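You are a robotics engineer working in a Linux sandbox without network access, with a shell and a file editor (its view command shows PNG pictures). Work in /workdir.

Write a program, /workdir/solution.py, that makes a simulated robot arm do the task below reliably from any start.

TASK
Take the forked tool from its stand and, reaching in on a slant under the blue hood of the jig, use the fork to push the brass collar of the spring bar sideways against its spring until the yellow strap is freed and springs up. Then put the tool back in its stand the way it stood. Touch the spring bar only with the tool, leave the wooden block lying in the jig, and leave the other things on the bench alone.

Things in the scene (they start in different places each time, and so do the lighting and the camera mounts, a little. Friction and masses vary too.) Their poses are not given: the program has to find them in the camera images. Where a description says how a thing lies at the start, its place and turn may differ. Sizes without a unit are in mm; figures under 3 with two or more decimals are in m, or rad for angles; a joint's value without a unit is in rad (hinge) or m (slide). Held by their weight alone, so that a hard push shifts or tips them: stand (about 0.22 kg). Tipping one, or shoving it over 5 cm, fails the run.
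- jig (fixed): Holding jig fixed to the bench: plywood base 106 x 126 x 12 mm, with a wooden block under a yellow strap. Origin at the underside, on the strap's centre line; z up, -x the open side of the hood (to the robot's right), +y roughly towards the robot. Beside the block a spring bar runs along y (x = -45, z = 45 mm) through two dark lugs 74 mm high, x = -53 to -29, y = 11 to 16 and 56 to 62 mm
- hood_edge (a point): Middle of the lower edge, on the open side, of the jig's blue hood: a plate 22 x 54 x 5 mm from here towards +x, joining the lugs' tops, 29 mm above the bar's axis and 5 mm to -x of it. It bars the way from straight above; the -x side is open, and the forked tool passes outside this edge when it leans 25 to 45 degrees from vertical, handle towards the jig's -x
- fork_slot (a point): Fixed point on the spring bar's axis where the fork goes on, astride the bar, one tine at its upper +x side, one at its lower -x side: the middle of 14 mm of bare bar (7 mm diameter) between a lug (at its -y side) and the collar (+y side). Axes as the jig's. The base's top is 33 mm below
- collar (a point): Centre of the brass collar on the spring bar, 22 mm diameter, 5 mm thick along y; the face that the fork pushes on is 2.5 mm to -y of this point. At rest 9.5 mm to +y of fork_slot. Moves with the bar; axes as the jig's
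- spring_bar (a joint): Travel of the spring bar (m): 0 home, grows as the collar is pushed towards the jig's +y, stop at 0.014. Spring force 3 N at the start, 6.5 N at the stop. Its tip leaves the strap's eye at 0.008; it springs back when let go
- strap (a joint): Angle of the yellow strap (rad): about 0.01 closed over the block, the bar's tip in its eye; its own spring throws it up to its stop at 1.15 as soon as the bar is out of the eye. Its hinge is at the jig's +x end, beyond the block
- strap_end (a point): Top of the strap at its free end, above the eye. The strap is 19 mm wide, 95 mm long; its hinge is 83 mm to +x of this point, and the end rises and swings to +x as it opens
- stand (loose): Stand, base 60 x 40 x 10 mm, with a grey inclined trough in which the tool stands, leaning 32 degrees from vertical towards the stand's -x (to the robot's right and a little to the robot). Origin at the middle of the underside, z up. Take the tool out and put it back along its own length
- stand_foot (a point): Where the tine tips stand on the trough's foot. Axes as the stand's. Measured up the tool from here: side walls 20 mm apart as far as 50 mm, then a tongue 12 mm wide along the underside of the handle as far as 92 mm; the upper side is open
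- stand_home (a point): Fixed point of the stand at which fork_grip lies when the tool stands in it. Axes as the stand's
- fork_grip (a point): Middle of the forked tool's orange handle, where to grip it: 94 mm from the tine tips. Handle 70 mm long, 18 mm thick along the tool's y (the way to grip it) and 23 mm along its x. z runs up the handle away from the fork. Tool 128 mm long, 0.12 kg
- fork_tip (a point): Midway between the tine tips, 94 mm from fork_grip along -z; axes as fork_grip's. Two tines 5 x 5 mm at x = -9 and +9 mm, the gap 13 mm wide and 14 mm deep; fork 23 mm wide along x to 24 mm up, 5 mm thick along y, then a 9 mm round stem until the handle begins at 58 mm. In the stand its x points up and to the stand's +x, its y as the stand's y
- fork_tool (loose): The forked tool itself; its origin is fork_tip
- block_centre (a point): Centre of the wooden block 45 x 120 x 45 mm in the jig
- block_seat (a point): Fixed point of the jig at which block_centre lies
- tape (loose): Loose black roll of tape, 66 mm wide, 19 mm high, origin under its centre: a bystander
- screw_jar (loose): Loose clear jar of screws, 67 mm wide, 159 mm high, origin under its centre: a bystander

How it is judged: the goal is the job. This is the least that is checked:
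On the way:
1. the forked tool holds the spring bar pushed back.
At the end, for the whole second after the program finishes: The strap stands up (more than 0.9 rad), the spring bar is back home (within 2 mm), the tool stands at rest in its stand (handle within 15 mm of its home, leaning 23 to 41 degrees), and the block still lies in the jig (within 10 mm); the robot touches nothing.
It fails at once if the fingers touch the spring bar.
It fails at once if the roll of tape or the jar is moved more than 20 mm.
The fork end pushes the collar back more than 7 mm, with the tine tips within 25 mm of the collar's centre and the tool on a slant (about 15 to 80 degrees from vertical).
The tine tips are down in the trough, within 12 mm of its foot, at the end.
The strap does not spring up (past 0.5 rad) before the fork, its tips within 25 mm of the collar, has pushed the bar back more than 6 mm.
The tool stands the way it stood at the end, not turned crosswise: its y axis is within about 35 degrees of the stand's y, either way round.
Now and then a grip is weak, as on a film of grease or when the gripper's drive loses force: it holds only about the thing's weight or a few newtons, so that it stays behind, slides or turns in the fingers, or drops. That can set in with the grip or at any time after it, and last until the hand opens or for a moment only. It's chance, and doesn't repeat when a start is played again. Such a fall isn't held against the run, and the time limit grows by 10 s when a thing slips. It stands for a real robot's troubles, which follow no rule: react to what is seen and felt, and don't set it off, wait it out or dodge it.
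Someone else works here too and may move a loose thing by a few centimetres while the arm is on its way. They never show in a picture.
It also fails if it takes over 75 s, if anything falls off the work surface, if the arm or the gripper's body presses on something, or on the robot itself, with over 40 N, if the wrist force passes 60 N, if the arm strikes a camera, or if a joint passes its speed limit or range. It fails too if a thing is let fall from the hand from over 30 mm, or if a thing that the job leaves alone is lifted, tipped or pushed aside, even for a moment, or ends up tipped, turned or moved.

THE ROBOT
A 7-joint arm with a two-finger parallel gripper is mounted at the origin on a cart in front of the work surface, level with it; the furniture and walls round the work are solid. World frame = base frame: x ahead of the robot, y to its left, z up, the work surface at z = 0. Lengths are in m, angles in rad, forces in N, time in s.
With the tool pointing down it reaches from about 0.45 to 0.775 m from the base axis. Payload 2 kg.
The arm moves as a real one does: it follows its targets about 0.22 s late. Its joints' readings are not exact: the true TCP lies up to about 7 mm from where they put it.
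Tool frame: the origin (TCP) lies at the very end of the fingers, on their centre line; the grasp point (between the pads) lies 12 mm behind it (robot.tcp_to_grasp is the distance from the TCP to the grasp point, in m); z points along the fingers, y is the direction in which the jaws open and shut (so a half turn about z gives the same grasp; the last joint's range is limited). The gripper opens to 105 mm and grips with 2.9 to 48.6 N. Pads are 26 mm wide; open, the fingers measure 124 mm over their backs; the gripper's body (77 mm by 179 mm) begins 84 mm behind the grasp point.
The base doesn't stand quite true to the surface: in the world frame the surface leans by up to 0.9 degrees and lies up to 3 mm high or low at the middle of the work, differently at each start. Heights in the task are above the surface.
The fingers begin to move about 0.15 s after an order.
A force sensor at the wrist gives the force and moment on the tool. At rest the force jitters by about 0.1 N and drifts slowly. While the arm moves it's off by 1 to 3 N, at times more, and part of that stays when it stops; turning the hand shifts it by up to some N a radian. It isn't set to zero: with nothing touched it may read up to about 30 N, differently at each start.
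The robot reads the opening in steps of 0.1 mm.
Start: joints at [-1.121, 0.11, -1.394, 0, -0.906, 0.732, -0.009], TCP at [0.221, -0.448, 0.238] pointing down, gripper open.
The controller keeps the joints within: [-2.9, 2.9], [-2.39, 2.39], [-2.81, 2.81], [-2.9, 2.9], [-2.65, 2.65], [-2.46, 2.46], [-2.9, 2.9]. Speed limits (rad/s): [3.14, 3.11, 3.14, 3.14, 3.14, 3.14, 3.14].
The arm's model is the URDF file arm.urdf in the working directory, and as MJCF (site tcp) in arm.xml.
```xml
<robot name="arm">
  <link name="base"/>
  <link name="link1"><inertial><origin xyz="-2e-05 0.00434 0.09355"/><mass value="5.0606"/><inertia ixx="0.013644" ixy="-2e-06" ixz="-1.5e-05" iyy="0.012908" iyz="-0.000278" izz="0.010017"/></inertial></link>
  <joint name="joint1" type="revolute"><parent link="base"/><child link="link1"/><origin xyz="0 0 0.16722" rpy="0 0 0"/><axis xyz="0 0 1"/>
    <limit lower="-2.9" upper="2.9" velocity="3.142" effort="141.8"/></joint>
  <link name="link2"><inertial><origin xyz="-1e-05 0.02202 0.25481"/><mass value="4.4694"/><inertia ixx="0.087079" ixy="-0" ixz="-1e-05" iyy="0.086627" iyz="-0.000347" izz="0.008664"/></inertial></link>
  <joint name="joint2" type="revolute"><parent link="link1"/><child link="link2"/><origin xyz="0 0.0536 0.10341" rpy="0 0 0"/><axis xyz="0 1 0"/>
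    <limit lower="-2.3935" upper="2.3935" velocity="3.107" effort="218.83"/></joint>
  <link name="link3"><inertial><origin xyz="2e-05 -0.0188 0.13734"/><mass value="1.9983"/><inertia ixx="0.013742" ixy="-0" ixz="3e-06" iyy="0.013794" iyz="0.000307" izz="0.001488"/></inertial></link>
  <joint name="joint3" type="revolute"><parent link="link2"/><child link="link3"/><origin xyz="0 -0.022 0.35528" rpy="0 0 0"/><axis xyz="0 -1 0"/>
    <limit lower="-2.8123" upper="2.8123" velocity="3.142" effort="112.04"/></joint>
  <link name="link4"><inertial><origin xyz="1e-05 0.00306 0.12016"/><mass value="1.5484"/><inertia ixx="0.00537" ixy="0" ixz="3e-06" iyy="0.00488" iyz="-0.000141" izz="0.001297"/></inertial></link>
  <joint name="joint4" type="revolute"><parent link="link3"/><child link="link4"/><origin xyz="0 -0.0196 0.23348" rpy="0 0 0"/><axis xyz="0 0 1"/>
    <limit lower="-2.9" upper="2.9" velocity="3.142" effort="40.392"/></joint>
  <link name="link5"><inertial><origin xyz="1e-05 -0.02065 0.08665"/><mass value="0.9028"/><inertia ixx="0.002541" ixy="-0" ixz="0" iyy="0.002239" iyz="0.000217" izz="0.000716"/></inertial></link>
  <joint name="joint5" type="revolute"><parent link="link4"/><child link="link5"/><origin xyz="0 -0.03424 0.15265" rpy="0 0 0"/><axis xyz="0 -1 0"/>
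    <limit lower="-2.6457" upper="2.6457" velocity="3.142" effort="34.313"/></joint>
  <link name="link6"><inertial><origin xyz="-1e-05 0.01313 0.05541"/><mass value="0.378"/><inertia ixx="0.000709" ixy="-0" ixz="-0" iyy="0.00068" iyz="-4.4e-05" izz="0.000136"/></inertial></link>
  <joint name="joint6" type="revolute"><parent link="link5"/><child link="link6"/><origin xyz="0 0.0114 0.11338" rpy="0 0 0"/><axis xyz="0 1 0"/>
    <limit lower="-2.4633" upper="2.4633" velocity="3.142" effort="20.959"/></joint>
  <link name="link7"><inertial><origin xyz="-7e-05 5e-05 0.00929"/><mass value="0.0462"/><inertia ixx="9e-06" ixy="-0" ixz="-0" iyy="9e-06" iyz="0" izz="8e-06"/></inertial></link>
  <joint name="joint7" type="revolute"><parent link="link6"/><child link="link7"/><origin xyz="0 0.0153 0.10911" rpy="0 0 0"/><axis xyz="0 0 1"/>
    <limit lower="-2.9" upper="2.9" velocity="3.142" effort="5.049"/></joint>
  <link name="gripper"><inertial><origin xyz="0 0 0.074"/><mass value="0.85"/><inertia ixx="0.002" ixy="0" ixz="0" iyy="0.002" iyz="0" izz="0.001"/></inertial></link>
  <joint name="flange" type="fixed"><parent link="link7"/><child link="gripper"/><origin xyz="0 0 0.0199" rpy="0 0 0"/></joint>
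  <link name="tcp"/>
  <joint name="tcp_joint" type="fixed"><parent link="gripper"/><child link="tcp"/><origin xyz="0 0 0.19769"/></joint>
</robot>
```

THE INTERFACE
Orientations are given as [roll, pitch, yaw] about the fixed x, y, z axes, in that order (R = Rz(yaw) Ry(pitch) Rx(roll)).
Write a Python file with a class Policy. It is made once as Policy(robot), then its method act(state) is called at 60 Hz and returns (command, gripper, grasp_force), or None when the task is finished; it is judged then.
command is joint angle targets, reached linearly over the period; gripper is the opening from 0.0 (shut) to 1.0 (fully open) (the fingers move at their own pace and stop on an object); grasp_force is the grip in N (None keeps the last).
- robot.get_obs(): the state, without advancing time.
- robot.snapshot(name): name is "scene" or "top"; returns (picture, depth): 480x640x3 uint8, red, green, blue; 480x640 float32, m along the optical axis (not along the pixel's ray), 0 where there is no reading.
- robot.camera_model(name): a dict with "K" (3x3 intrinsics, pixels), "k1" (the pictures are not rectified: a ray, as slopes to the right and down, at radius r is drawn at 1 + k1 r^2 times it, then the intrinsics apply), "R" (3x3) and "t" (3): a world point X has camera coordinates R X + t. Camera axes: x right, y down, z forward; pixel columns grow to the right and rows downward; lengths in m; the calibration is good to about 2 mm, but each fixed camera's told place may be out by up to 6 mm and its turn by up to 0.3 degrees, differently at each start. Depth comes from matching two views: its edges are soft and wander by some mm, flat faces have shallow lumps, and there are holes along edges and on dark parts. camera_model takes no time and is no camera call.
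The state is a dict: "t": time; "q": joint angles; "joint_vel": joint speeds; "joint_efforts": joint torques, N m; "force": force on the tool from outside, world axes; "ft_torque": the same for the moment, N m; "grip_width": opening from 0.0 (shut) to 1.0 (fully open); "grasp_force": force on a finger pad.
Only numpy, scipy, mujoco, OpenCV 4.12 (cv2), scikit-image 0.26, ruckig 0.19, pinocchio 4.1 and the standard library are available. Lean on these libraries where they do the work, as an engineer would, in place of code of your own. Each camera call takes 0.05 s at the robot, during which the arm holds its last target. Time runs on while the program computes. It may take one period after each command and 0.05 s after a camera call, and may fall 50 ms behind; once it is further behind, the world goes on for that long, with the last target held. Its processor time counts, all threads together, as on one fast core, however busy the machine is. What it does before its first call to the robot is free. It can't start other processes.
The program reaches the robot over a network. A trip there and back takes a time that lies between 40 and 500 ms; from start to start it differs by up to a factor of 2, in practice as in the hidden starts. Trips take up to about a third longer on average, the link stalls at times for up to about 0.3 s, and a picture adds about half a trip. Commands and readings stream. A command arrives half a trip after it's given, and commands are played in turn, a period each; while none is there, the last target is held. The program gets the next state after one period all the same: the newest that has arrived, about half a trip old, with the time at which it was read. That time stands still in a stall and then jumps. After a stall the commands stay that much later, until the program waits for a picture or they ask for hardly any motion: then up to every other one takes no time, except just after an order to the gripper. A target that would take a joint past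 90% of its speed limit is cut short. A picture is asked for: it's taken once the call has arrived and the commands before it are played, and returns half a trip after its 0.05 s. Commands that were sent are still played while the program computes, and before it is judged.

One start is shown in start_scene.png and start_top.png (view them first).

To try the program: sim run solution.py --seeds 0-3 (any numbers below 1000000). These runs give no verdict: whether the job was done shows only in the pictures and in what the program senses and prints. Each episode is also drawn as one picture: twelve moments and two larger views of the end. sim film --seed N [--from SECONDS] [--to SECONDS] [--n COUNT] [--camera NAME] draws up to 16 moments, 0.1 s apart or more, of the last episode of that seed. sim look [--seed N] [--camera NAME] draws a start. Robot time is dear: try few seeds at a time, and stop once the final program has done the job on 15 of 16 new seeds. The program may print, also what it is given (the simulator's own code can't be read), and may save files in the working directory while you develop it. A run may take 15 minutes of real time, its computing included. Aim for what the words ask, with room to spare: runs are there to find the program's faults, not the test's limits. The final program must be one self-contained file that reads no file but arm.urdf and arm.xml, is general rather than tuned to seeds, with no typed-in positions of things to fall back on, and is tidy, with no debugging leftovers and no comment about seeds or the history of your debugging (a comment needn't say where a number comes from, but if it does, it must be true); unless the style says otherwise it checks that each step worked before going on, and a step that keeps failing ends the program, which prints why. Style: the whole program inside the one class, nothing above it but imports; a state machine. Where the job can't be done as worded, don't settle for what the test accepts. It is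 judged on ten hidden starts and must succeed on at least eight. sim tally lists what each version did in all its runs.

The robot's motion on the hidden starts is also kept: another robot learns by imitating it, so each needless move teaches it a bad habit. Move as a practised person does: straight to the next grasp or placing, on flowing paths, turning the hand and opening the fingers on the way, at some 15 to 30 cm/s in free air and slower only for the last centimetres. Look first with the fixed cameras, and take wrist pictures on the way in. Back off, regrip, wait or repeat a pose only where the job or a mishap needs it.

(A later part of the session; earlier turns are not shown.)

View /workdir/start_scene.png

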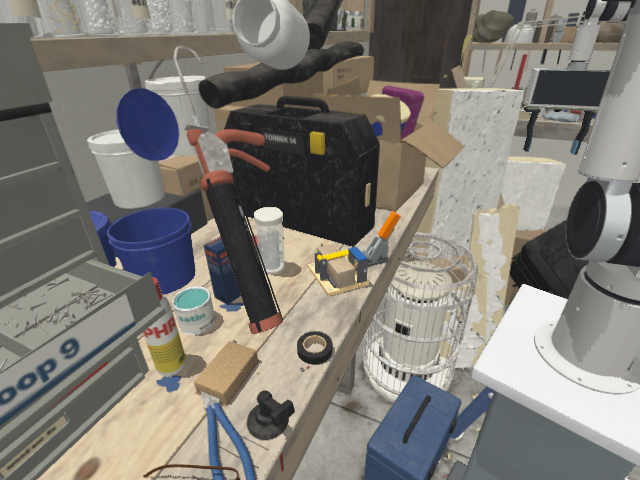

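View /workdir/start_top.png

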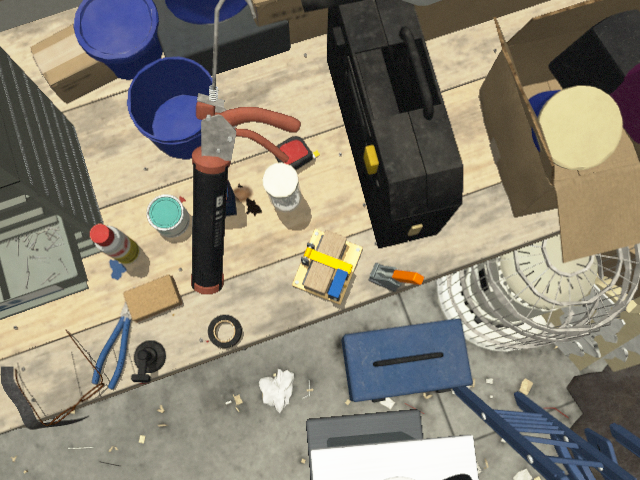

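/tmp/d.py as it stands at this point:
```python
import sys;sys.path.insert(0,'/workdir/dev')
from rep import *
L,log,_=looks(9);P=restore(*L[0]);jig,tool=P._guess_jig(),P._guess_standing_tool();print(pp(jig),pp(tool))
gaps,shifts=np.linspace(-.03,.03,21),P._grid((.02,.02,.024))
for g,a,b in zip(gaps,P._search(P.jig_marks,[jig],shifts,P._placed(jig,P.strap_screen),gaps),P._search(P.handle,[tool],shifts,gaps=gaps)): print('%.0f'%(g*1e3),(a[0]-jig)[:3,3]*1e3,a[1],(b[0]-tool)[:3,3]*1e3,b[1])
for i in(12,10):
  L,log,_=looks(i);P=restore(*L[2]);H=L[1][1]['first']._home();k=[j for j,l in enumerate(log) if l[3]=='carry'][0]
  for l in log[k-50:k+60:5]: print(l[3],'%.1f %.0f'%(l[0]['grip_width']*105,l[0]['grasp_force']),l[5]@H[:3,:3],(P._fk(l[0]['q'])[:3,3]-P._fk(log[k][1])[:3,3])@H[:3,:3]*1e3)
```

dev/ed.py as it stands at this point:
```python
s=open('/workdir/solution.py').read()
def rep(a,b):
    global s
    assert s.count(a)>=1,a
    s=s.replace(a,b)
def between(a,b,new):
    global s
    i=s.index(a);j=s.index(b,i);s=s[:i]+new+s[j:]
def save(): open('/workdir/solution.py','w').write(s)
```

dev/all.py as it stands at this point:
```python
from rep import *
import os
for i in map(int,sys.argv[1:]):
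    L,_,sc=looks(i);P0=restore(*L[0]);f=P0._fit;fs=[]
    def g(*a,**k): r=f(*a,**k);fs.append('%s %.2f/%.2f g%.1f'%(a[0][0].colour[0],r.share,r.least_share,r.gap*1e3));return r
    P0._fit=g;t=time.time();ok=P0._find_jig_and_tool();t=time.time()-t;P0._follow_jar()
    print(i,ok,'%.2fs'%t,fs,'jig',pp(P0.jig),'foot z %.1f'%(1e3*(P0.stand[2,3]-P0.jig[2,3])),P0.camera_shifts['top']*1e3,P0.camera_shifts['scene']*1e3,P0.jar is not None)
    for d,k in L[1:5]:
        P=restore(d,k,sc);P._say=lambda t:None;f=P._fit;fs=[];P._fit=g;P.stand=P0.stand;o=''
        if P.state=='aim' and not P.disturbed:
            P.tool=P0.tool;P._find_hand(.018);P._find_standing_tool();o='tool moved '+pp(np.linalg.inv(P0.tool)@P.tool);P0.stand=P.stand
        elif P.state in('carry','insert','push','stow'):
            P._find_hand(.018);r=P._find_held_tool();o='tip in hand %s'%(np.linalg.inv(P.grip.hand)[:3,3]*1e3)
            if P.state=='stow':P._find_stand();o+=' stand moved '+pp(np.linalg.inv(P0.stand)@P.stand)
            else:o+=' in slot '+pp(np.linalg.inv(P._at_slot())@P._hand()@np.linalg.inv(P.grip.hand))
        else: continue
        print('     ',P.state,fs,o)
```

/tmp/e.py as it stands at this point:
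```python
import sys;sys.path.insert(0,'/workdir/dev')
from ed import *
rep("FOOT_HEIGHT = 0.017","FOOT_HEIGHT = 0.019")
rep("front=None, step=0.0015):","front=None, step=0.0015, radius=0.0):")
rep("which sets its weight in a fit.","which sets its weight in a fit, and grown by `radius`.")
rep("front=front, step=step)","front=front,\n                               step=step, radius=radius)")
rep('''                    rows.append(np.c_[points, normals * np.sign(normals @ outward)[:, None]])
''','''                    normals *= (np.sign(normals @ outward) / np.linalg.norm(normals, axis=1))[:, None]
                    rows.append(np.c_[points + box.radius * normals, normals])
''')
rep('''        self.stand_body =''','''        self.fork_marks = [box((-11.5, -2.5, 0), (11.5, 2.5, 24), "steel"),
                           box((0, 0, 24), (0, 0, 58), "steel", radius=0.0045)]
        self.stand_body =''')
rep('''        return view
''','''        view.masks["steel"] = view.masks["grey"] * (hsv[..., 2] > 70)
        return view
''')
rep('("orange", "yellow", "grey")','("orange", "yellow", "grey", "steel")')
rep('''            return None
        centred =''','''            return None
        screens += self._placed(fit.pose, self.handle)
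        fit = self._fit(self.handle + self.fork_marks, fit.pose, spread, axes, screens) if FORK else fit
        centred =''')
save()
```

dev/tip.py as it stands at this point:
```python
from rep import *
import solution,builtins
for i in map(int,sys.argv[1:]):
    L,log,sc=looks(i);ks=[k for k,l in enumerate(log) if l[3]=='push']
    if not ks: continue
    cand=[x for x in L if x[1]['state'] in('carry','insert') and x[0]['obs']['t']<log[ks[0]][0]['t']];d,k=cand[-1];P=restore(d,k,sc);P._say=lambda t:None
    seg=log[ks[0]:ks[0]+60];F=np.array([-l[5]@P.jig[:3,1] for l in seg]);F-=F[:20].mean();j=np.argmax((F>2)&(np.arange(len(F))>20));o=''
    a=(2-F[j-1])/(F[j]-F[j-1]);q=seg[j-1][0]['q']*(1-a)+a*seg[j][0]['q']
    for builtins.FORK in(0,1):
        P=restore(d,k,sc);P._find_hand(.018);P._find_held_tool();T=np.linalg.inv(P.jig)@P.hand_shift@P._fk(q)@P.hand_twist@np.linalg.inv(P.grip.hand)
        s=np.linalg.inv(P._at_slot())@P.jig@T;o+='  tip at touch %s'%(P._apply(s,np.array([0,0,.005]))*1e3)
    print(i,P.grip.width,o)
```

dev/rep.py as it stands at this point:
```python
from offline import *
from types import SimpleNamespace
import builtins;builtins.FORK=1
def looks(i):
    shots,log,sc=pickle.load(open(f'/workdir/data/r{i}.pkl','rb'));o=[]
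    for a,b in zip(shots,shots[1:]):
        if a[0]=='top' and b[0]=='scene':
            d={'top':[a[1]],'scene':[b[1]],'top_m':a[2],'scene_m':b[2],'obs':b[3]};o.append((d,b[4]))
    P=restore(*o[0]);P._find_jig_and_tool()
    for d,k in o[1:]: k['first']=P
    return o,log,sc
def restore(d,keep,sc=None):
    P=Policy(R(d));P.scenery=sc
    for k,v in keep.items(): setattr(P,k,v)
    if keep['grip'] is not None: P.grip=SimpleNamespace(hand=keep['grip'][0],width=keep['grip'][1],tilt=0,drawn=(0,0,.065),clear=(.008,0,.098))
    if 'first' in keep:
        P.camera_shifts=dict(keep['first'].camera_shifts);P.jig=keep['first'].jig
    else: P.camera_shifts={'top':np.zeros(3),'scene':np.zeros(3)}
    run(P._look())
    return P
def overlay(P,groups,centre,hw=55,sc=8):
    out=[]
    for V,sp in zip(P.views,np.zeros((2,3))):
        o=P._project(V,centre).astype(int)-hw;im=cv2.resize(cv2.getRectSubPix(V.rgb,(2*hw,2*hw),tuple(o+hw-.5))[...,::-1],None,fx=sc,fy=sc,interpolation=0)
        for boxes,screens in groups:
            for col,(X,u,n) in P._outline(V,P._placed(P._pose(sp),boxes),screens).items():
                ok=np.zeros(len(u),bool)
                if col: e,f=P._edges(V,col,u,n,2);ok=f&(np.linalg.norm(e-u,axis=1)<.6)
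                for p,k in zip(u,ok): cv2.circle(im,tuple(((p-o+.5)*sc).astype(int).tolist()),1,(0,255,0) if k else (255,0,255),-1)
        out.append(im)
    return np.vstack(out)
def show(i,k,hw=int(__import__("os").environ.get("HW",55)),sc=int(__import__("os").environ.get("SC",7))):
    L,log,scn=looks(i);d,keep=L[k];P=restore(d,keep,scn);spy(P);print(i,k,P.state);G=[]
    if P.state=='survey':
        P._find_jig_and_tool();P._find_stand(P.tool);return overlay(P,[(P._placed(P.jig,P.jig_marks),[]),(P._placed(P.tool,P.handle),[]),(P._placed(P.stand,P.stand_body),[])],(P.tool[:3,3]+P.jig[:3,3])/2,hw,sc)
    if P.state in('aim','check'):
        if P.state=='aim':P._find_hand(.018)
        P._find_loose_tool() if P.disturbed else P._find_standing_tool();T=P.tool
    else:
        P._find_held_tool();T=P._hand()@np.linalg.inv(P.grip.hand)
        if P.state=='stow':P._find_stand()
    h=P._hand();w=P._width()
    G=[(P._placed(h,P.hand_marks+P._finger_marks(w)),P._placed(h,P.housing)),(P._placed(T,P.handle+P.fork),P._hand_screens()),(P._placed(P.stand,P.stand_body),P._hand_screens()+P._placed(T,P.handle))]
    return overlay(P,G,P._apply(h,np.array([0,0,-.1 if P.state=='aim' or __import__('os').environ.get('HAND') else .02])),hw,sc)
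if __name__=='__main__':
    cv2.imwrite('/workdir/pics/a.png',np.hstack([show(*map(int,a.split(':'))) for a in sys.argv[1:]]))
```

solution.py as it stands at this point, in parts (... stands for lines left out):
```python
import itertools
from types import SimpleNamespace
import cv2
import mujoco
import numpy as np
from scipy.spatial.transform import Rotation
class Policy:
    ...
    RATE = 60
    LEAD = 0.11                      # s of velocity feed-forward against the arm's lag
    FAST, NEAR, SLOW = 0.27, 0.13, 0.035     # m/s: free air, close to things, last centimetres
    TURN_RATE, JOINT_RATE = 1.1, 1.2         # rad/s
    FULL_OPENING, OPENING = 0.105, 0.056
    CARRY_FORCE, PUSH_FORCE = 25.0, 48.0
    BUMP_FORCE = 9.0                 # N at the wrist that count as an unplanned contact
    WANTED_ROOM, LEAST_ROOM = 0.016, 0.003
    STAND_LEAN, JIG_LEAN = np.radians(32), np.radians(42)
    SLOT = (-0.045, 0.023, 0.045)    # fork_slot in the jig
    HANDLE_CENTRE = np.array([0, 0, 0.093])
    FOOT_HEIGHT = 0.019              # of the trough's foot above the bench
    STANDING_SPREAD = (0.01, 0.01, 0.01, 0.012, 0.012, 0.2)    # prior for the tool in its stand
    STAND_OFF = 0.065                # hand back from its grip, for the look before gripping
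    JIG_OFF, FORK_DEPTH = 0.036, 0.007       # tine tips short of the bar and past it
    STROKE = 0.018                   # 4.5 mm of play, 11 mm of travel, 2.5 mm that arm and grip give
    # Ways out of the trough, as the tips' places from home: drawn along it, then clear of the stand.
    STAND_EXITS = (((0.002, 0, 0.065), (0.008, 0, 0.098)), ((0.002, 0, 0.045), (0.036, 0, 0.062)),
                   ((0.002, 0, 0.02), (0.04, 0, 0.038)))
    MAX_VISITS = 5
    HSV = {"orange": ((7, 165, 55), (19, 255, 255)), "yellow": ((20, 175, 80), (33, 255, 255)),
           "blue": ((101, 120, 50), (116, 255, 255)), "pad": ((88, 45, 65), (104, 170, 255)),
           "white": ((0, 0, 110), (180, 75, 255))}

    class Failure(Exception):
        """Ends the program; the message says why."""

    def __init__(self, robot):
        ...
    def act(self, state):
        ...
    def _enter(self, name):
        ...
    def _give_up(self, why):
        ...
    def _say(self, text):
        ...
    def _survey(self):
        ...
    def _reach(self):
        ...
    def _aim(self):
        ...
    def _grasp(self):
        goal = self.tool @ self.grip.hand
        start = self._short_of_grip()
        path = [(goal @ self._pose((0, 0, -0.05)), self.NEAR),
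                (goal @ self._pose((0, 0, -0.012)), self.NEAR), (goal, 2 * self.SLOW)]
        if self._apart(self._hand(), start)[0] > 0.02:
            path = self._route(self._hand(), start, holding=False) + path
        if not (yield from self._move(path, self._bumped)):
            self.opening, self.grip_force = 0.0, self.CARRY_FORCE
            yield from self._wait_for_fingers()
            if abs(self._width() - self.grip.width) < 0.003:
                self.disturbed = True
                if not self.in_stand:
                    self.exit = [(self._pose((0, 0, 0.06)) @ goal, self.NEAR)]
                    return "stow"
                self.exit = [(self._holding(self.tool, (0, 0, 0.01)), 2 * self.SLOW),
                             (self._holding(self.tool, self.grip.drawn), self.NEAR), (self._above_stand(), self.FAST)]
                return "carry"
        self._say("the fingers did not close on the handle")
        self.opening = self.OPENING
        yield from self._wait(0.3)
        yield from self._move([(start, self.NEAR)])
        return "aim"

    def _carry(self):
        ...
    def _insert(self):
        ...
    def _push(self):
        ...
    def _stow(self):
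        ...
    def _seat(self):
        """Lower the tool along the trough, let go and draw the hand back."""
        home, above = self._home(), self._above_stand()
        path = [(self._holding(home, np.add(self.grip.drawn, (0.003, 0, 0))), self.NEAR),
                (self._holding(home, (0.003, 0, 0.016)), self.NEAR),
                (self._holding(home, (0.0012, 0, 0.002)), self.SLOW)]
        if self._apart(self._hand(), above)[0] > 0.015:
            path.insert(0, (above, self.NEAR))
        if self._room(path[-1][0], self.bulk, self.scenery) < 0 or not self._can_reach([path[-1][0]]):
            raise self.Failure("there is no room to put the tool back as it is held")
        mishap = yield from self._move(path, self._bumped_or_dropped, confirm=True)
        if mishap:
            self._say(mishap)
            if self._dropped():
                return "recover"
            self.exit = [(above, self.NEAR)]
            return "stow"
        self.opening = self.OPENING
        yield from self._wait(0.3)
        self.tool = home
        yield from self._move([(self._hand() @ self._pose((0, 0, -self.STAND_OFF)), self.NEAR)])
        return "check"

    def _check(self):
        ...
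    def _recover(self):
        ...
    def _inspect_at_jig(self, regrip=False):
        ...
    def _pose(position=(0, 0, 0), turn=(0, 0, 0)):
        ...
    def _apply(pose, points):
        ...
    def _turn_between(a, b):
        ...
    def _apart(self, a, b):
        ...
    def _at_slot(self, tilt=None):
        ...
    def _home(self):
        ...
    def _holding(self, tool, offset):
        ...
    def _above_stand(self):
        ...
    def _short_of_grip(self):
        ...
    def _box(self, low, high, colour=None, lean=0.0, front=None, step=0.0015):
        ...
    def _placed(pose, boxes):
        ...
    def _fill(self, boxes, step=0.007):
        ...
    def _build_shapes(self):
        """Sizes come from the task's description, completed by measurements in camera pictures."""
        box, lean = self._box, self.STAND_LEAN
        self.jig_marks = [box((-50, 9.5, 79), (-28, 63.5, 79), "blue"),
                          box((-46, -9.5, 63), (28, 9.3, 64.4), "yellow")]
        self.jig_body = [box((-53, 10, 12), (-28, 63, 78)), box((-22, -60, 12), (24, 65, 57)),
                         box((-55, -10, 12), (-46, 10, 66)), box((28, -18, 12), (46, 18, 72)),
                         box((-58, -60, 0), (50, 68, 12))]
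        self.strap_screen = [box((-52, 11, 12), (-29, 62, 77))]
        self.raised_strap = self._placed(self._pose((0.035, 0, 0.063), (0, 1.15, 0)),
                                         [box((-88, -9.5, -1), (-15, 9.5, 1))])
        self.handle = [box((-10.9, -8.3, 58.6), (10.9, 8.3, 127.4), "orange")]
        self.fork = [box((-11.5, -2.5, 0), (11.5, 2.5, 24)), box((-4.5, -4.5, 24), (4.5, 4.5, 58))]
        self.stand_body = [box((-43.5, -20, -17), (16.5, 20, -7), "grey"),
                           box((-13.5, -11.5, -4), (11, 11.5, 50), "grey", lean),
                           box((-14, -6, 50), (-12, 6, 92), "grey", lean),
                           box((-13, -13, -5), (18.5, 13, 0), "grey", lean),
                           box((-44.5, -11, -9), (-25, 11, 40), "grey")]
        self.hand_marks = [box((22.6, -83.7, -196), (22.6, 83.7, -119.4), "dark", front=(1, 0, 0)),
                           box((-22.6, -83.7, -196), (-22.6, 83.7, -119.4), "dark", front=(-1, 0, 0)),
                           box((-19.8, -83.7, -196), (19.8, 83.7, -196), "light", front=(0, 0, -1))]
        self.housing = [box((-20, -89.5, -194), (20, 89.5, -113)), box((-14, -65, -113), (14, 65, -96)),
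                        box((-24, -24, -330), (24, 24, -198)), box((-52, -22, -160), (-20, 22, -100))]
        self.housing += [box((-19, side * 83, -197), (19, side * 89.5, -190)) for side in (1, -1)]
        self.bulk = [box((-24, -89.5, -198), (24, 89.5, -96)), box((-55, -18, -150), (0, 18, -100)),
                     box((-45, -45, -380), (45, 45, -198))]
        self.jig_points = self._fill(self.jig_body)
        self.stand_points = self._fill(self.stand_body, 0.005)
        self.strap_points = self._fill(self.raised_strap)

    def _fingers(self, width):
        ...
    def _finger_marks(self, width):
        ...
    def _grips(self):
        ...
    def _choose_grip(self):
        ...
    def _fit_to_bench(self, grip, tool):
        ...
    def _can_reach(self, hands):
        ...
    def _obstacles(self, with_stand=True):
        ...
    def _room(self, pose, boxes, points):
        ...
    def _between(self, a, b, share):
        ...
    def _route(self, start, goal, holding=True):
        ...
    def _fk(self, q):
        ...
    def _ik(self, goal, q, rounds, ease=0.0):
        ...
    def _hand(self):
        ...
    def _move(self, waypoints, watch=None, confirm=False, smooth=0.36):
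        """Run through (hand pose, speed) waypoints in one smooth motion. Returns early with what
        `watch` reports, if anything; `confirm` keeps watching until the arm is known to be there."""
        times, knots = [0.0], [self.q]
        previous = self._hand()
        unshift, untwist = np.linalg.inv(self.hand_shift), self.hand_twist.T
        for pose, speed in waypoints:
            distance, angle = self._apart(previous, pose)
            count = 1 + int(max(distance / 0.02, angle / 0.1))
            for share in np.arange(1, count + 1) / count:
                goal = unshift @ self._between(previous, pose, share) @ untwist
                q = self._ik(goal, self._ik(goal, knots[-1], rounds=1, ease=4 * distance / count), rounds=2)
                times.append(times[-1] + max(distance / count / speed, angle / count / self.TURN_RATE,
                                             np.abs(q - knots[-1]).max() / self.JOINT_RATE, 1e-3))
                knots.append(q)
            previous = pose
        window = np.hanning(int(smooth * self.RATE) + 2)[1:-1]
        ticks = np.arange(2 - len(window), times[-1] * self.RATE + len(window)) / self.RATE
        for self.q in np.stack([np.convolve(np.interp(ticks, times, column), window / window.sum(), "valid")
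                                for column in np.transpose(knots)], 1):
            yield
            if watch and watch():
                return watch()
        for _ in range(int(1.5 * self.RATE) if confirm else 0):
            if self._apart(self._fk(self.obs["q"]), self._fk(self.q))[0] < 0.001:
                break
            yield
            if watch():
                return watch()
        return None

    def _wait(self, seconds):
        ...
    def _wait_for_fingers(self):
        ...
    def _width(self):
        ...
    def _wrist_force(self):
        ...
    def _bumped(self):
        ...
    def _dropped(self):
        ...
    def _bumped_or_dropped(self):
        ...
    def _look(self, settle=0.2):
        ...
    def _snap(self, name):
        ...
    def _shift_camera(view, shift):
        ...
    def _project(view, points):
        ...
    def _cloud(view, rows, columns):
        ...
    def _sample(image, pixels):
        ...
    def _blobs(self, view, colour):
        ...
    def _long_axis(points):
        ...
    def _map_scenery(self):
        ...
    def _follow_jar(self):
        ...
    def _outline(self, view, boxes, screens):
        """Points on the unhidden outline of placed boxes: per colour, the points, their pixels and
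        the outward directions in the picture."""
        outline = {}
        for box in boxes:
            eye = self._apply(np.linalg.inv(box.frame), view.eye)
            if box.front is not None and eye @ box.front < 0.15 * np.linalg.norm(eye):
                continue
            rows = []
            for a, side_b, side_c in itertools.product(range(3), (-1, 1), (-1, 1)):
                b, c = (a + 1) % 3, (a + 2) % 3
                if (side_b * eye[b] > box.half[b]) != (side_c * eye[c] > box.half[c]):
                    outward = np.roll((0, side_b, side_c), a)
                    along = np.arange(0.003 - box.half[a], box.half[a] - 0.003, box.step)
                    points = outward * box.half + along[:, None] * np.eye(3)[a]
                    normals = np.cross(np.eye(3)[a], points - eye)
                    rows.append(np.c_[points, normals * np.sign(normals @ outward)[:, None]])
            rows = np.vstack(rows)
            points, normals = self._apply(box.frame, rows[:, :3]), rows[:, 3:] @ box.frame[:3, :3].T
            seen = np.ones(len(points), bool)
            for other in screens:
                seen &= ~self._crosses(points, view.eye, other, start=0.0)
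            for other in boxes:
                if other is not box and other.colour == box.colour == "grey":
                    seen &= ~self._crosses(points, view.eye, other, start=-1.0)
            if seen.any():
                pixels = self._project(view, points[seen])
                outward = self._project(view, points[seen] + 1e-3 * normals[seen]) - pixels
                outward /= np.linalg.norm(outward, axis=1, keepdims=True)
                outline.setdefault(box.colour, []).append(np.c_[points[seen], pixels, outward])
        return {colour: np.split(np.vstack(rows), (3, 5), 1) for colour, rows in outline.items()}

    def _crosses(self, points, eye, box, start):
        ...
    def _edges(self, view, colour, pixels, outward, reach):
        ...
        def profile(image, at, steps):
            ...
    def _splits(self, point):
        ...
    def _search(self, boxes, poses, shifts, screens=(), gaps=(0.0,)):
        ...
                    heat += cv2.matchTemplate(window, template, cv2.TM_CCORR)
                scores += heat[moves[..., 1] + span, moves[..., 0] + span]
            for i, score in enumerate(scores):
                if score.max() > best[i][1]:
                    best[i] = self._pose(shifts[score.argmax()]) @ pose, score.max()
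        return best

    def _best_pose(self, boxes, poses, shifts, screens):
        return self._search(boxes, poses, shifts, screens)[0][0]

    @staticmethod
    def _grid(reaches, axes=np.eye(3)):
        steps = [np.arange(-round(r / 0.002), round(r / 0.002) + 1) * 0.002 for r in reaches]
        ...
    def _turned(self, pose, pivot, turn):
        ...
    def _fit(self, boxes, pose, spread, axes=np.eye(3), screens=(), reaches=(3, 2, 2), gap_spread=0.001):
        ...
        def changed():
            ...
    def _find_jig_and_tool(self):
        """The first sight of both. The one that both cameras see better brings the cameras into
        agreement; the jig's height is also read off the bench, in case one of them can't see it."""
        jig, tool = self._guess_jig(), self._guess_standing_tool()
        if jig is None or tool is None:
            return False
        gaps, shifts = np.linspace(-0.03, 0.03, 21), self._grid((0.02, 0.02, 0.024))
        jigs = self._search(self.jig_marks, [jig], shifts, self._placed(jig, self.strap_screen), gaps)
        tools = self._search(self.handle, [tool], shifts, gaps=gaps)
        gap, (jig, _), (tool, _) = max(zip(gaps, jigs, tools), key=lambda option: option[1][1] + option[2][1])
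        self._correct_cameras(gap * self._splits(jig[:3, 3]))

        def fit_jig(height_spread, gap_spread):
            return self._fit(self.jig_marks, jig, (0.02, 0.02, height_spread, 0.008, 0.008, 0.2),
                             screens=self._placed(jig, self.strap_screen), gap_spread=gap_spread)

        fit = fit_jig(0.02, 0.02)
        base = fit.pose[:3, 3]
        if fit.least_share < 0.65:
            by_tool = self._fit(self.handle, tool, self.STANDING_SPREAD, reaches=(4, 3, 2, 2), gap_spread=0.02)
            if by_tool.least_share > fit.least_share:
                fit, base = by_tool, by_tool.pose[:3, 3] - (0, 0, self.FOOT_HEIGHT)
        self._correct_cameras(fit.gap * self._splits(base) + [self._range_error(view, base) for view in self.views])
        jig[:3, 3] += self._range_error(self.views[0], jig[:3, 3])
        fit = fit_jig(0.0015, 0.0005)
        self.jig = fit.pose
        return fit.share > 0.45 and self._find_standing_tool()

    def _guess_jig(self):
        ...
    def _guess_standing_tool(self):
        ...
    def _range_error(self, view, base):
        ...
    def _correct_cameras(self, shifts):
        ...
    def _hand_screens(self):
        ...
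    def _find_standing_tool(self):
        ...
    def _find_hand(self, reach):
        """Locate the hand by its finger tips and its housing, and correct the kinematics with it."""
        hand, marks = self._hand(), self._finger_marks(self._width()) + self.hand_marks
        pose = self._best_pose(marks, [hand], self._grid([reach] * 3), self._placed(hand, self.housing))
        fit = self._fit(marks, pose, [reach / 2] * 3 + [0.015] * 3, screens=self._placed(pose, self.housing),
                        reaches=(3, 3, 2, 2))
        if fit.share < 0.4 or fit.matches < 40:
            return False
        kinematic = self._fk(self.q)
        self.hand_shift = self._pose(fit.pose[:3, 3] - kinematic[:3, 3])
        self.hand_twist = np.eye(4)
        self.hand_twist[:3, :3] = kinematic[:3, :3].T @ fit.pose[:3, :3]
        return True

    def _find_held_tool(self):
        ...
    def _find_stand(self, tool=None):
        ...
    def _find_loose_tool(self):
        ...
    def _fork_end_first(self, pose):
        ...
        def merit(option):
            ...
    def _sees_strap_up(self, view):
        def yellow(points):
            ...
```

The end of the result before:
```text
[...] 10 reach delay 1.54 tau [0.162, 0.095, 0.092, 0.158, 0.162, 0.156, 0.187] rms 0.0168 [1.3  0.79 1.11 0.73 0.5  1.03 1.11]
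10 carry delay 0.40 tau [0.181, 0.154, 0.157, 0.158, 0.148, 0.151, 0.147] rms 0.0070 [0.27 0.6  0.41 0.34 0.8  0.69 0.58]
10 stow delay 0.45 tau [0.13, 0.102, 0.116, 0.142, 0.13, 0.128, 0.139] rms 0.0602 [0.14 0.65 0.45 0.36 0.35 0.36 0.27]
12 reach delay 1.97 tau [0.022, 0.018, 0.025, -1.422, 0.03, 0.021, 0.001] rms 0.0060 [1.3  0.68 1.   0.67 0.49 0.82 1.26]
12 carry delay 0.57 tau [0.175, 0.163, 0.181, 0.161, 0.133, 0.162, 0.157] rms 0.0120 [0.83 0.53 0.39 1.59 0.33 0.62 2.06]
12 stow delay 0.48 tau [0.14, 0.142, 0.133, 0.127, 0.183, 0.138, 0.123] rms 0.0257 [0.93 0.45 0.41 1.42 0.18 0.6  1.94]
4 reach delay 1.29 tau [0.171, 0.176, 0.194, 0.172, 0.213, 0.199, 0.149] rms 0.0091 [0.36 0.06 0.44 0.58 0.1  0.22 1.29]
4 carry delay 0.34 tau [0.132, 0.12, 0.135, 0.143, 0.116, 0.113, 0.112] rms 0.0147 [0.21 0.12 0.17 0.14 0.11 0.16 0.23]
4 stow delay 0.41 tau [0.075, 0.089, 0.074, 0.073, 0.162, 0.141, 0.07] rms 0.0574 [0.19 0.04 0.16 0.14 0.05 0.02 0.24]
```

```bash
cd /workdir; cat > /tmp/d.py <<'E'
import sys;sys.path.insert(0,'/workdir/dev')
from rep import *
np.set_printoptions(precision=3)
for i in(12,8):
  L,log,_=looks(i);P=restore(*L[2]);H=L[1][1]['first']._home();k=[j for j,l in enumerate(log) if l[3]=='carry'][0]
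  for l in log[k-2:k+62:4]: print(l[3],np.round((P._fk(l[1])[:3,3]-P._fk(log[k-1][1])[:3,3])@H[:3,:3]*1e3,1),np.round((P._fk(l[0]['q'])[:3,3]-P._fk(log[k-1][1])[:3,3])@H[:3,:3]*1e3,1),l[1]-log[k-1][1],l[0]['q']-log[k-1][1])
E
python3 /tmp/d.py
```

```text
grasp [0. 0. 0.] [ 0.2  0.7 -0.6] [0. 0. 0. 0. 0. 0. 0.] [ 0.001  0.    -0.001  0.001 -0.    -0.001 -0.   ]
carry [-0. -0.  0.] [ 0.2  0.3 -0.3] [-0.    -0.     0.     0.001 -0.    -0.    -0.001] [ 0.     0.    -0.     0.001  0.    -0.001  0.   ]
carry [-0.1 -0.2  0.7] [ 0.2  0.2 -0.3] [-0.001 -0.001  0.001  0.009 -0.005 -0.003 -0.01 ] [ 0.     0.    -0.     0.001  0.    -0.001  0.   ]
carry [-0.3 -0.5  2.8] [ 0.1  0.2 -0.2] [-0.003 -0.006  0.006  0.039 -0.022 -0.012 -0.041] [ 0.     0.    -0.     0.001  0.    -0.001  0.   ]
carry [-0.5 -0.9  6.8] [ 0.1  0.2 -0.2] [-0.008 -0.014  0.014  0.093 -0.052 -0.029 -0.098] [ 0.     0.    -0.     0.001  0.    -0.     0.   ]
carry [ 0.5 -0.9 12. ] [ 0.1  0.2 -0.2] [-0.014 -0.026  0.025  0.158 -0.088 -0.045 -0.168] [ 0.     0.    -0.     0.001  0.    -0.     0.   ]
carry [ 5.1 -0.5 18.1] [ 0.1  0.2 -0.2] [-0.014 -0.039  0.04   0.207 -0.117 -0.049 -0.219] [ 0.     0.    -0.     0.001  0.    -0.     0.   ]
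carry [14.7 -0.2 25. ] [ 0.2 -0.1  0. ] [-0.005 -0.052  0.06   0.226 -0.134 -0.033 -0.234] [-0.     0.     0.     0.001  0.    -0.    -0.001]
carry [26.5  0.3 32.1] [ 0.3 -0.3  0.2] [ 0.009 -0.064  0.081  0.229 -0.142 -0.006 -0.23 ] [-0.     0.     0.001  0.001  0.    -0.    -0.004]
carry [35.   1.4 38.6] [ 0.1 -0.6  0.5] [ 0.015 -0.077  0.096  0.248 -0.15   0.014 -0.248] [-0.001  0.     0.002  0.006 -0.002 -0.001 -0.015]
carry [38.4  3.5 43.8] [-0.3 -0.5  0.5] [ 0.008 -0.093  0.101  0.297 -0.161  0.018 -0.302] [-0.001  0.     0.003  0.011 -0.005 -0.001 -0.02 ]
carry [39.   6.2 48.4] [-0.3 -0.5  0.5] [-0.007 -0.111  0.101  0.363 -0.175  0.015 -0.378] [-0.001  0.     0.003  0.011 -0.005 -0.001 -0.02 ]
carry [39.   9.  52.8] [-3.5 -0.1  9.2] [-0.026 -0.13   0.098  0.432 -0.188  0.013 -0.458] [-0.012 -0.02   0.025  0.146 -0.082 -0.034 -0.161]
carry [39.  11.8 57.4] [-1.  -0.1 13.6] [-0.045 -0.15   0.095  0.501 -0.199  0.014 -0.538] [-0.013 -0.029  0.035  0.179 -0.103 -0.036 -0.193]
carry [39.1 14.8 62.2] [ 7.2 -2.3 21.6] [-0.066 -0.17   0.091  0.569 -0.209  0.019 -0.618] [-0.012 -0.042  0.052  0.204 -0.122 -0.032 -0.216]
carry [39. 18. 67.] [18.3 -3.4 30. ] [-0.089 -0.192  0.085  0.637 -0.217  0.028 -0.698] [-0.004 -0.055  0.073  0.219 -0.135 -0.016 -0.227]
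grasp [0. 0. 0.] [ 0.  -0.2  0.2] [0. 0. 0. 0. 0. 0. 0.] [-0. -0.  0. -0.  0. -0.  0.]
carry [ 0. -0.  0.] [ 0.  -0.2  0.2] [-0. -0.  0. -0. -0.  0.  0.] [-0. -0.  0.  0.  0. -0.  0.]
carry [ 0.  -0.   0.6] [ 0.  -0.2  0.3] [-0.001 -0.001  0.001 -0.001 -0.001  0.001  0.   ] [-0. -0.  0.  0.  0. -0.  0.]
carry [ 0.  -0.   2.6] [ 0.  -0.2  0.3] [-0.004 -0.004  0.002 -0.002 -0.003  0.005  0.001] [-0. -0.  0.  0.  0. -0.  0.]
carry [ 0.1 -0.   6.4] [ 0.  -0.2  0.3] [-0.01  -0.011  0.006 -0.006 -0.007  0.012  0.004] [-0. -0.  0.  0.  0. -0.  0.]
carry [ 0.2 -0.  12.4] [ 0.  -0.2  0.3] [-0.02  -0.02   0.012 -0.011 -0.014  0.023  0.007] [-0. -0.  0.  0.  0. -0.  0.]
carry [ 0.5 -0.  19.8] [ 0.  -0.2  0.3] [-0.032 -0.032  0.019 -0.018 -0.022  0.037  0.011] [-0. -0.  0.  0.  0. -0.  0.]
carry [ 0.8  0.1 28.3] [ 0.  -0.2  0.3] [-0.045 -0.045  0.028 -0.025 -0.031  0.053  0.015] [-0. -0.  0.  0.  0. -0.  0.]
carry [ 1.1  0.1 36.9] [ 0.  -0.2  0.3] [-0.058 -0.057  0.038 -0.031 -0.04   0.069  0.019] [-0. -0.  0.  0.  0. -0.  0.]
carry [ 1.4  0.2 45.6] [0.2 0.3 0.5] [-0.072 -0.069  0.048 -0.037 -0.049  0.085  0.023] [-0.001 -0.001  0.    -0.    -0.     0.003  0.   ]
carry [ 1.9  0.3 54.6] [1.  3.8 5.8] [-0.086 -0.081  0.059 -0.042 -0.058  0.102  0.026] [-0.013 -0.013  0.004 -0.005 -0.01   0.02   0.006]
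carry [ 3.   0.3 65.5] [ 0.9  3.4 11.6] [-0.101 -0.093  0.073 -0.048 -0.069  0.122  0.031] [-0.021 -0.023  0.009 -0.011 -0.016  0.03   0.008]
carry [ 5.5  0.1 77.6] [ 1.1  2.2 18.6] [-0.117 -0.106  0.091 -0.053 -0.08   0.144  0.038] [-0.031 -0.033  0.017 -0.016 -0.022  0.04   0.012]
carry [10.7 -1.1 85.1] [ 1.5  0.9 28.4] [-0.122 -0.111  0.105 -0.049 -0.086  0.158  0.047] [-0.045 -0.046  0.028 -0.023 -0.031  0.055  0.016]
carry [19.1 -4.2 83.1] [ 1.8  0.1 41.3] [-0.112 -0.103  0.108 -0.031 -0.081  0.157  0.055] [-0.065 -0.064  0.042 -0.032 -0.044  0.077  0.021]
carry [29.7 -8.7 72.9] [ 2.1  0.2 51.7] [-0.089 -0.084  0.102 -0.002 -0.065  0.142  0.061] [-0.081 -0.077  0.055 -0.039 -0.054  0.097  0.025]
```

```bash
cd /workdir; cat > /tmp/e.py <<'E'
import sys;sys.path.insert(0,'/workdir/dev')
from ed import *
# attached screens
rep('''        outline = {}
        for box in boxes:
''','''        outline = {}
        screens = list(screens) + [box for box in boxes if box.colour is None]
        for box in (box for box in boxes if box.colour):
''')
rep('''the outward directions in the picture."""''','''the outward directions in the picture. Screens and colourless boxes hide what lies behind."""''')
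rep('''(28, 9.3, 64.4), "yellow")]''','''(28, 9.3, 64.4), "yellow"), box((-52, 11, 12), (-29, 62, 77))]''')
rep("        self.strap_screen = [box((-52, 11, 12), (-29, 62, 77))]\n","")
rep("shifts, self._placed(jig, self.strap_screen), gaps)","shifts, gaps=gaps)")
rep('''0.2),
                             screens=self._placed(jig, self.strap_screen), gap_spread=gap_spread)''','''0.2), gap_spread=gap_spread)''')
rep('''        self.bulk =''','''        self.hand_marks += self.housing + [box((side * 22, -84, -199), (side * 30, 84, -197.5)) for side in (1, -1)]
        self.bulk =''')
between("        pose = self._best_pose(marks, [hand]","        if fit.share < 0.4 or fit.matches < 40",'''        pose = self._best_pose(marks, [hand], self._grid([reach] * 3))
        fit = self._fit(marks, pose, [reach / 2] * 3 + [0.015] * 3, reaches=(3, 3, 2, 2))
''')
rep("def _best_pose(self, boxes, poses, shifts, screens):","def _best_pose(self, boxes, poses, shifts, screens=()):")
rep('"orange": ((7, 165, 55), (19,','"orange": ((7, 140, 55), (18,');rep('((20, 175, 80)','((20, 160, 80)');rep("((101, 120, 50)","((101, 105, 50)")
rep('''                q = self._ik(goal, self._ik(goal, knots[-1], rounds=1, ease=4 * distance / count), rounds=2)
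''','''                ease = 4 * distance / count if speed >= self.FAST else 0.0
                q = self._ik(goal, self._ik(goal, knots[-1], rounds=1, ease=ease), rounds=2)
''')
rep("np.abs(q - knots[-1]).max() / self.JOINT_RATE, 1e-3))","np.abs(q - knots[-1]).max() / min(self.JOINT_RATE, 6 * speed), 1e-3))")
rep("self._holding(self.tool, (0, 0, 0.01))","self._holding(self.tool, (0.003, 0, 0.01))")
rep("((0.002, 0, 0.065), (0.008","((0.005, 0, 0.065), (0.008");rep("((0.002, 0, 0.045)","((0.005, 0, 0.045)");rep("((0.002, 0, 0.02)","((0.005, 0, 0.02)")
rep("np.add(self.grip.drawn, (0.003, 0, 0))","self.grip.drawn")
rep('''            return None
        centred =''','''            return None
        if self._apart(expected, fit.pose)[1] < 0.045:       # not turned: the angle it was gripped at is the better guide
            centre = self._apply(fit.pose, self.HANDLE_CENTRE)
            unturned = self._turned(fit.pose, centre, self._turn_between(fit.pose, expected))
            fit = self._fit(self.handle, unturned, (0.01, 0.003, 0.01, 0.008, TIGHT, 0.008), axes, screens, reaches=(2, 2))
        centred =''')
save()
E
python3 /tmp/e.py; sed -i 's/builtins.FORK in(0,1)/builtins.TIGHT in(.1,.012)/; s/P=restore(d,k,sc);P._find_hand(.018);P._find_held_tool()/P=restore(d,k,sc);P._find_hand(.018);P.grip.hand=truegrip;P._find_held_tool()/; s/^    seg=/    A=restore(*L[1],sc);A._find_hand(.018);A._find_standing_tool();k0=[j for j,l in enumerate(log) if l[3]=="carry"][0];truegrip=np.linalg.inv(A.tool)@A.hand_shift@A._fk(log[k0][0]["q"])@A.hand_twist\n    seg=/' dev/tip.py; sed -i 's/builtins.FORK=1/builtins.TIGHT=.012/' dev/rep.py; python3 dev/tip.py 1 2 3 4 6 7 8 9 10 12; python3 dev/all.py 9 10 13 6 | cut -c1-250
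```

```text
1 0.023   tip at touch [-3.29  1.37 -4.44]  tip at touch [-3.56  3.34 -4.63]
2 0.023   tip at touch [-1.88  2.38 -4.2 ]  tip at touch [-2.03  3.59 -4.29]
3 0.023   tip at touch [-0.16  4.81 -3.76]  tip at touch [-0.17  5.57 -3.73]
4 0.018   tip at touch [-0.59  4.11 -4.71]  tip at touch [ 0.09  4.12 -4.68]
6 0.023   tip at touch [-0.42  3.2  -3.18]  tip at touch [-0.44  3.42 -3.2 ]
7 0.023   tip at touch [-0.89  0.68 -2.33]  tip at touch [-1.07  2.29 -2.41]
8 0.023   tip at touch [-2.1   1.9  -3.02]  tip at touch [-2.16  3.02 -3.09]
9 0.023   tip at touch [-0.26  3.55 -2.16]  tip at touch [-0.26  3.55 -2.16]
10 0.023   tip at touch [-1.35  2.1  -2.81]  tip at touch [-1.16  3.45 -2.82]
12 0.023   tip at touch [ 0.71  1.91 -3.09]  tip at touch [ 0.72  1.97 -3.09]
9 True 0.20s ['b 0.91/0.90 g0.1', 'b 0.91/0.90 g-0.0', 'o 0.98/0.98 g-0.4'] jig [571.82 207.15   0.49] [ 0.15  0.09 76.52] foot z 18.6 [-1.94 -1.74 -2.42] [ 3.68  0.67 -0.67] False
      aim ['d 0.71/0.68 g0.7', 'o 0.98/0.97 g-0.3'] tool moved [-0.47 -0.66  0.03] [-0.48  0.3  -0.27]
      carry ['d 0.73/0.64 g-1.5', 'd 0.73/0.64 g-1.5', 'o 0.95/0.92 g-0.3', 'o 0.93/0.88 g-0.4'] tip in hand [56.16  0.64 84.59] in slot [-5.48 -4.56 41.74] [-0.76  0.04  0.28]
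      insert ['d 0.70/0.58 g-0.2', 'd 0.70/0.58 g-0.2', 'o 0.95/0.90 g0.1', 'o 0.91/0.85 g0.1'] tip in hand [48.47 -2.02 87.78] in slot [-0.89  0.5  36.04] [ 0.15  0.17 -0.09]
      stow ['d 0.76/0.74 g-0.9', 'd 0.75/0.73 g-0.9', 'o 0.98/0.97 g0.7', 'g 0.82/0.79 g-0.9'] tip in hand [50.92  0.47 86.16] stand moved [-1.02 -0.45  0.08] [ 0.  0. -0.]
10 True 0.17s ['b 0.90/0.89 g-0.1', 'b 0.90/0.89 g0.0', 'o 0.93/0.93 g0.1'] jig [482.17 214.03   1.25] [-0.05  0.1  68.68] foot z 21.7 [1.14 0.81 0.86] [-1.43 -0.64 -0.04] False
      aim ['d 0.65/0.57 g0.9', 'o 0.95/0.94 g0.1'] tool moved [-0.38 -0.18 -0.04] [-0.09  0.24  0.96]
      carry ['d 0.68/0.65 g-0.7', 'd 0.67/0.65 g-0.6', 'o 0.90/0.87 g-0.2', 'o 0.87/0.81 g-0.2'] tip in hand [78.35  0.97 71.98] in slot [-1.38 -2.92 33.31] [-0.06  0.84 -0.58]
      stow ['d 0.60/0.48 g1.3', 'd 0.60/0.48 g1.3', 'o 0.91/0.81 g1.4', 'o 0.90/0.78 g1.3', 'g 0.65/0.64 g-0.1'] tip in hand [77.55  1.47 71.61] stand moved [-7.93 -0.47 -0.11] [0. 0. 0.]
13 True 0.15s ['b 0.53/0.14 g0.0', 'o 0.96/0.93 g-0.8', 'b 0.52/0.12 g0.1', 'o 0.96/0.93 g-0.0'] jig [607.64 113.78   6.37] [ 0.17  0.08 52.94] foot z 21.1 [ 2.81  1.97 -0.47] [-1.25 -4.04 -2.35] True
      aim ['d 0.82/0.77 g0.0', 'o 1.00/1.00 g0.3'] tool moved [-0.75 -0.73  0.06] [-0.35  0.22 -0.2 ]
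      carry ['d 0.73/0.63 g-0.4', 'd 0.74/0.64 g-0.4', 'o 1.00/1.00 g0.3', 'o 1.00/1.00 g0.3'] tip in hand [34.84  0.31 90.44] in slot [10.45  5.1  30.45] [-0.54  0.08  0.44]
      stow ['d 0.90/0.89 g-1.1', 'd 0.90/0.88 g-1.1', 'o 0.93/0.84 g-0.1', 'o 0.93/0.86 g-0.1', 'g 0.87/0.81 g0.6'] tip in hand [32.25 -0.21 93.94] stand moved [-5.84  0.5  -0.16] [0. 0. 0.]
      stow ['d 0.90/0.85 g-0.5', 'd 0.90/0.86 g-0.5', 'o 0.98/0.98 g0.2', 'o 0.98/0.97 g-0.0', 'g 0.86/0.78 g-0.7'] tip in hand [31.91  0.56 93.06] stand moved [19.3  -0.09  0.23] [ -0.04  -0.06 -16.22]
6 True 0.25s ['b 0.90/0.90 g-2.4', 'b 0.90/0.90 g-0.0', 'o 0.97/0.94 g0.8'] jig [478.82 220.26   6.41] [ 0.25  0.17 76.4 ] foot z 20.3 [  0.38  -0.2  -13.06] [ 3.53 -1.26 -2.44] True
      aim ['d 0.78/0.72 g2.5', 'o 0.99/0.98 g1.0'] tool moved [-0.91 -0.88  0.02] [-0.56  0.42 -0.54]
      carry ['d 0.72/0.68 g2.0', 'd 0.74/0.70 g2.2', 'o 0.98/0.96 g1.0', 'o 0.95/0.92 g1.0'] tip in hand [28.37 -2.66 98.32] in slot [-0.91 -2.79 35.54] [-0.24  0.05 -1.  ]
      stow ['d 0.82/0.80 g2.7', 'd 0.83/0.81 g2.9', 'o 0.84/0.62 g1.8', 'o 0.80/0.41 g1.5', 'o 0.82/0.56 g1.8', 'o 0.84/0.62 g1.8', 'g 0.84/0.76 g1.4'] tip in hand [26.58 -0.16 97.46] stand moved [-0.56  0.06 -0.13] [-0.  0.  0.]
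```

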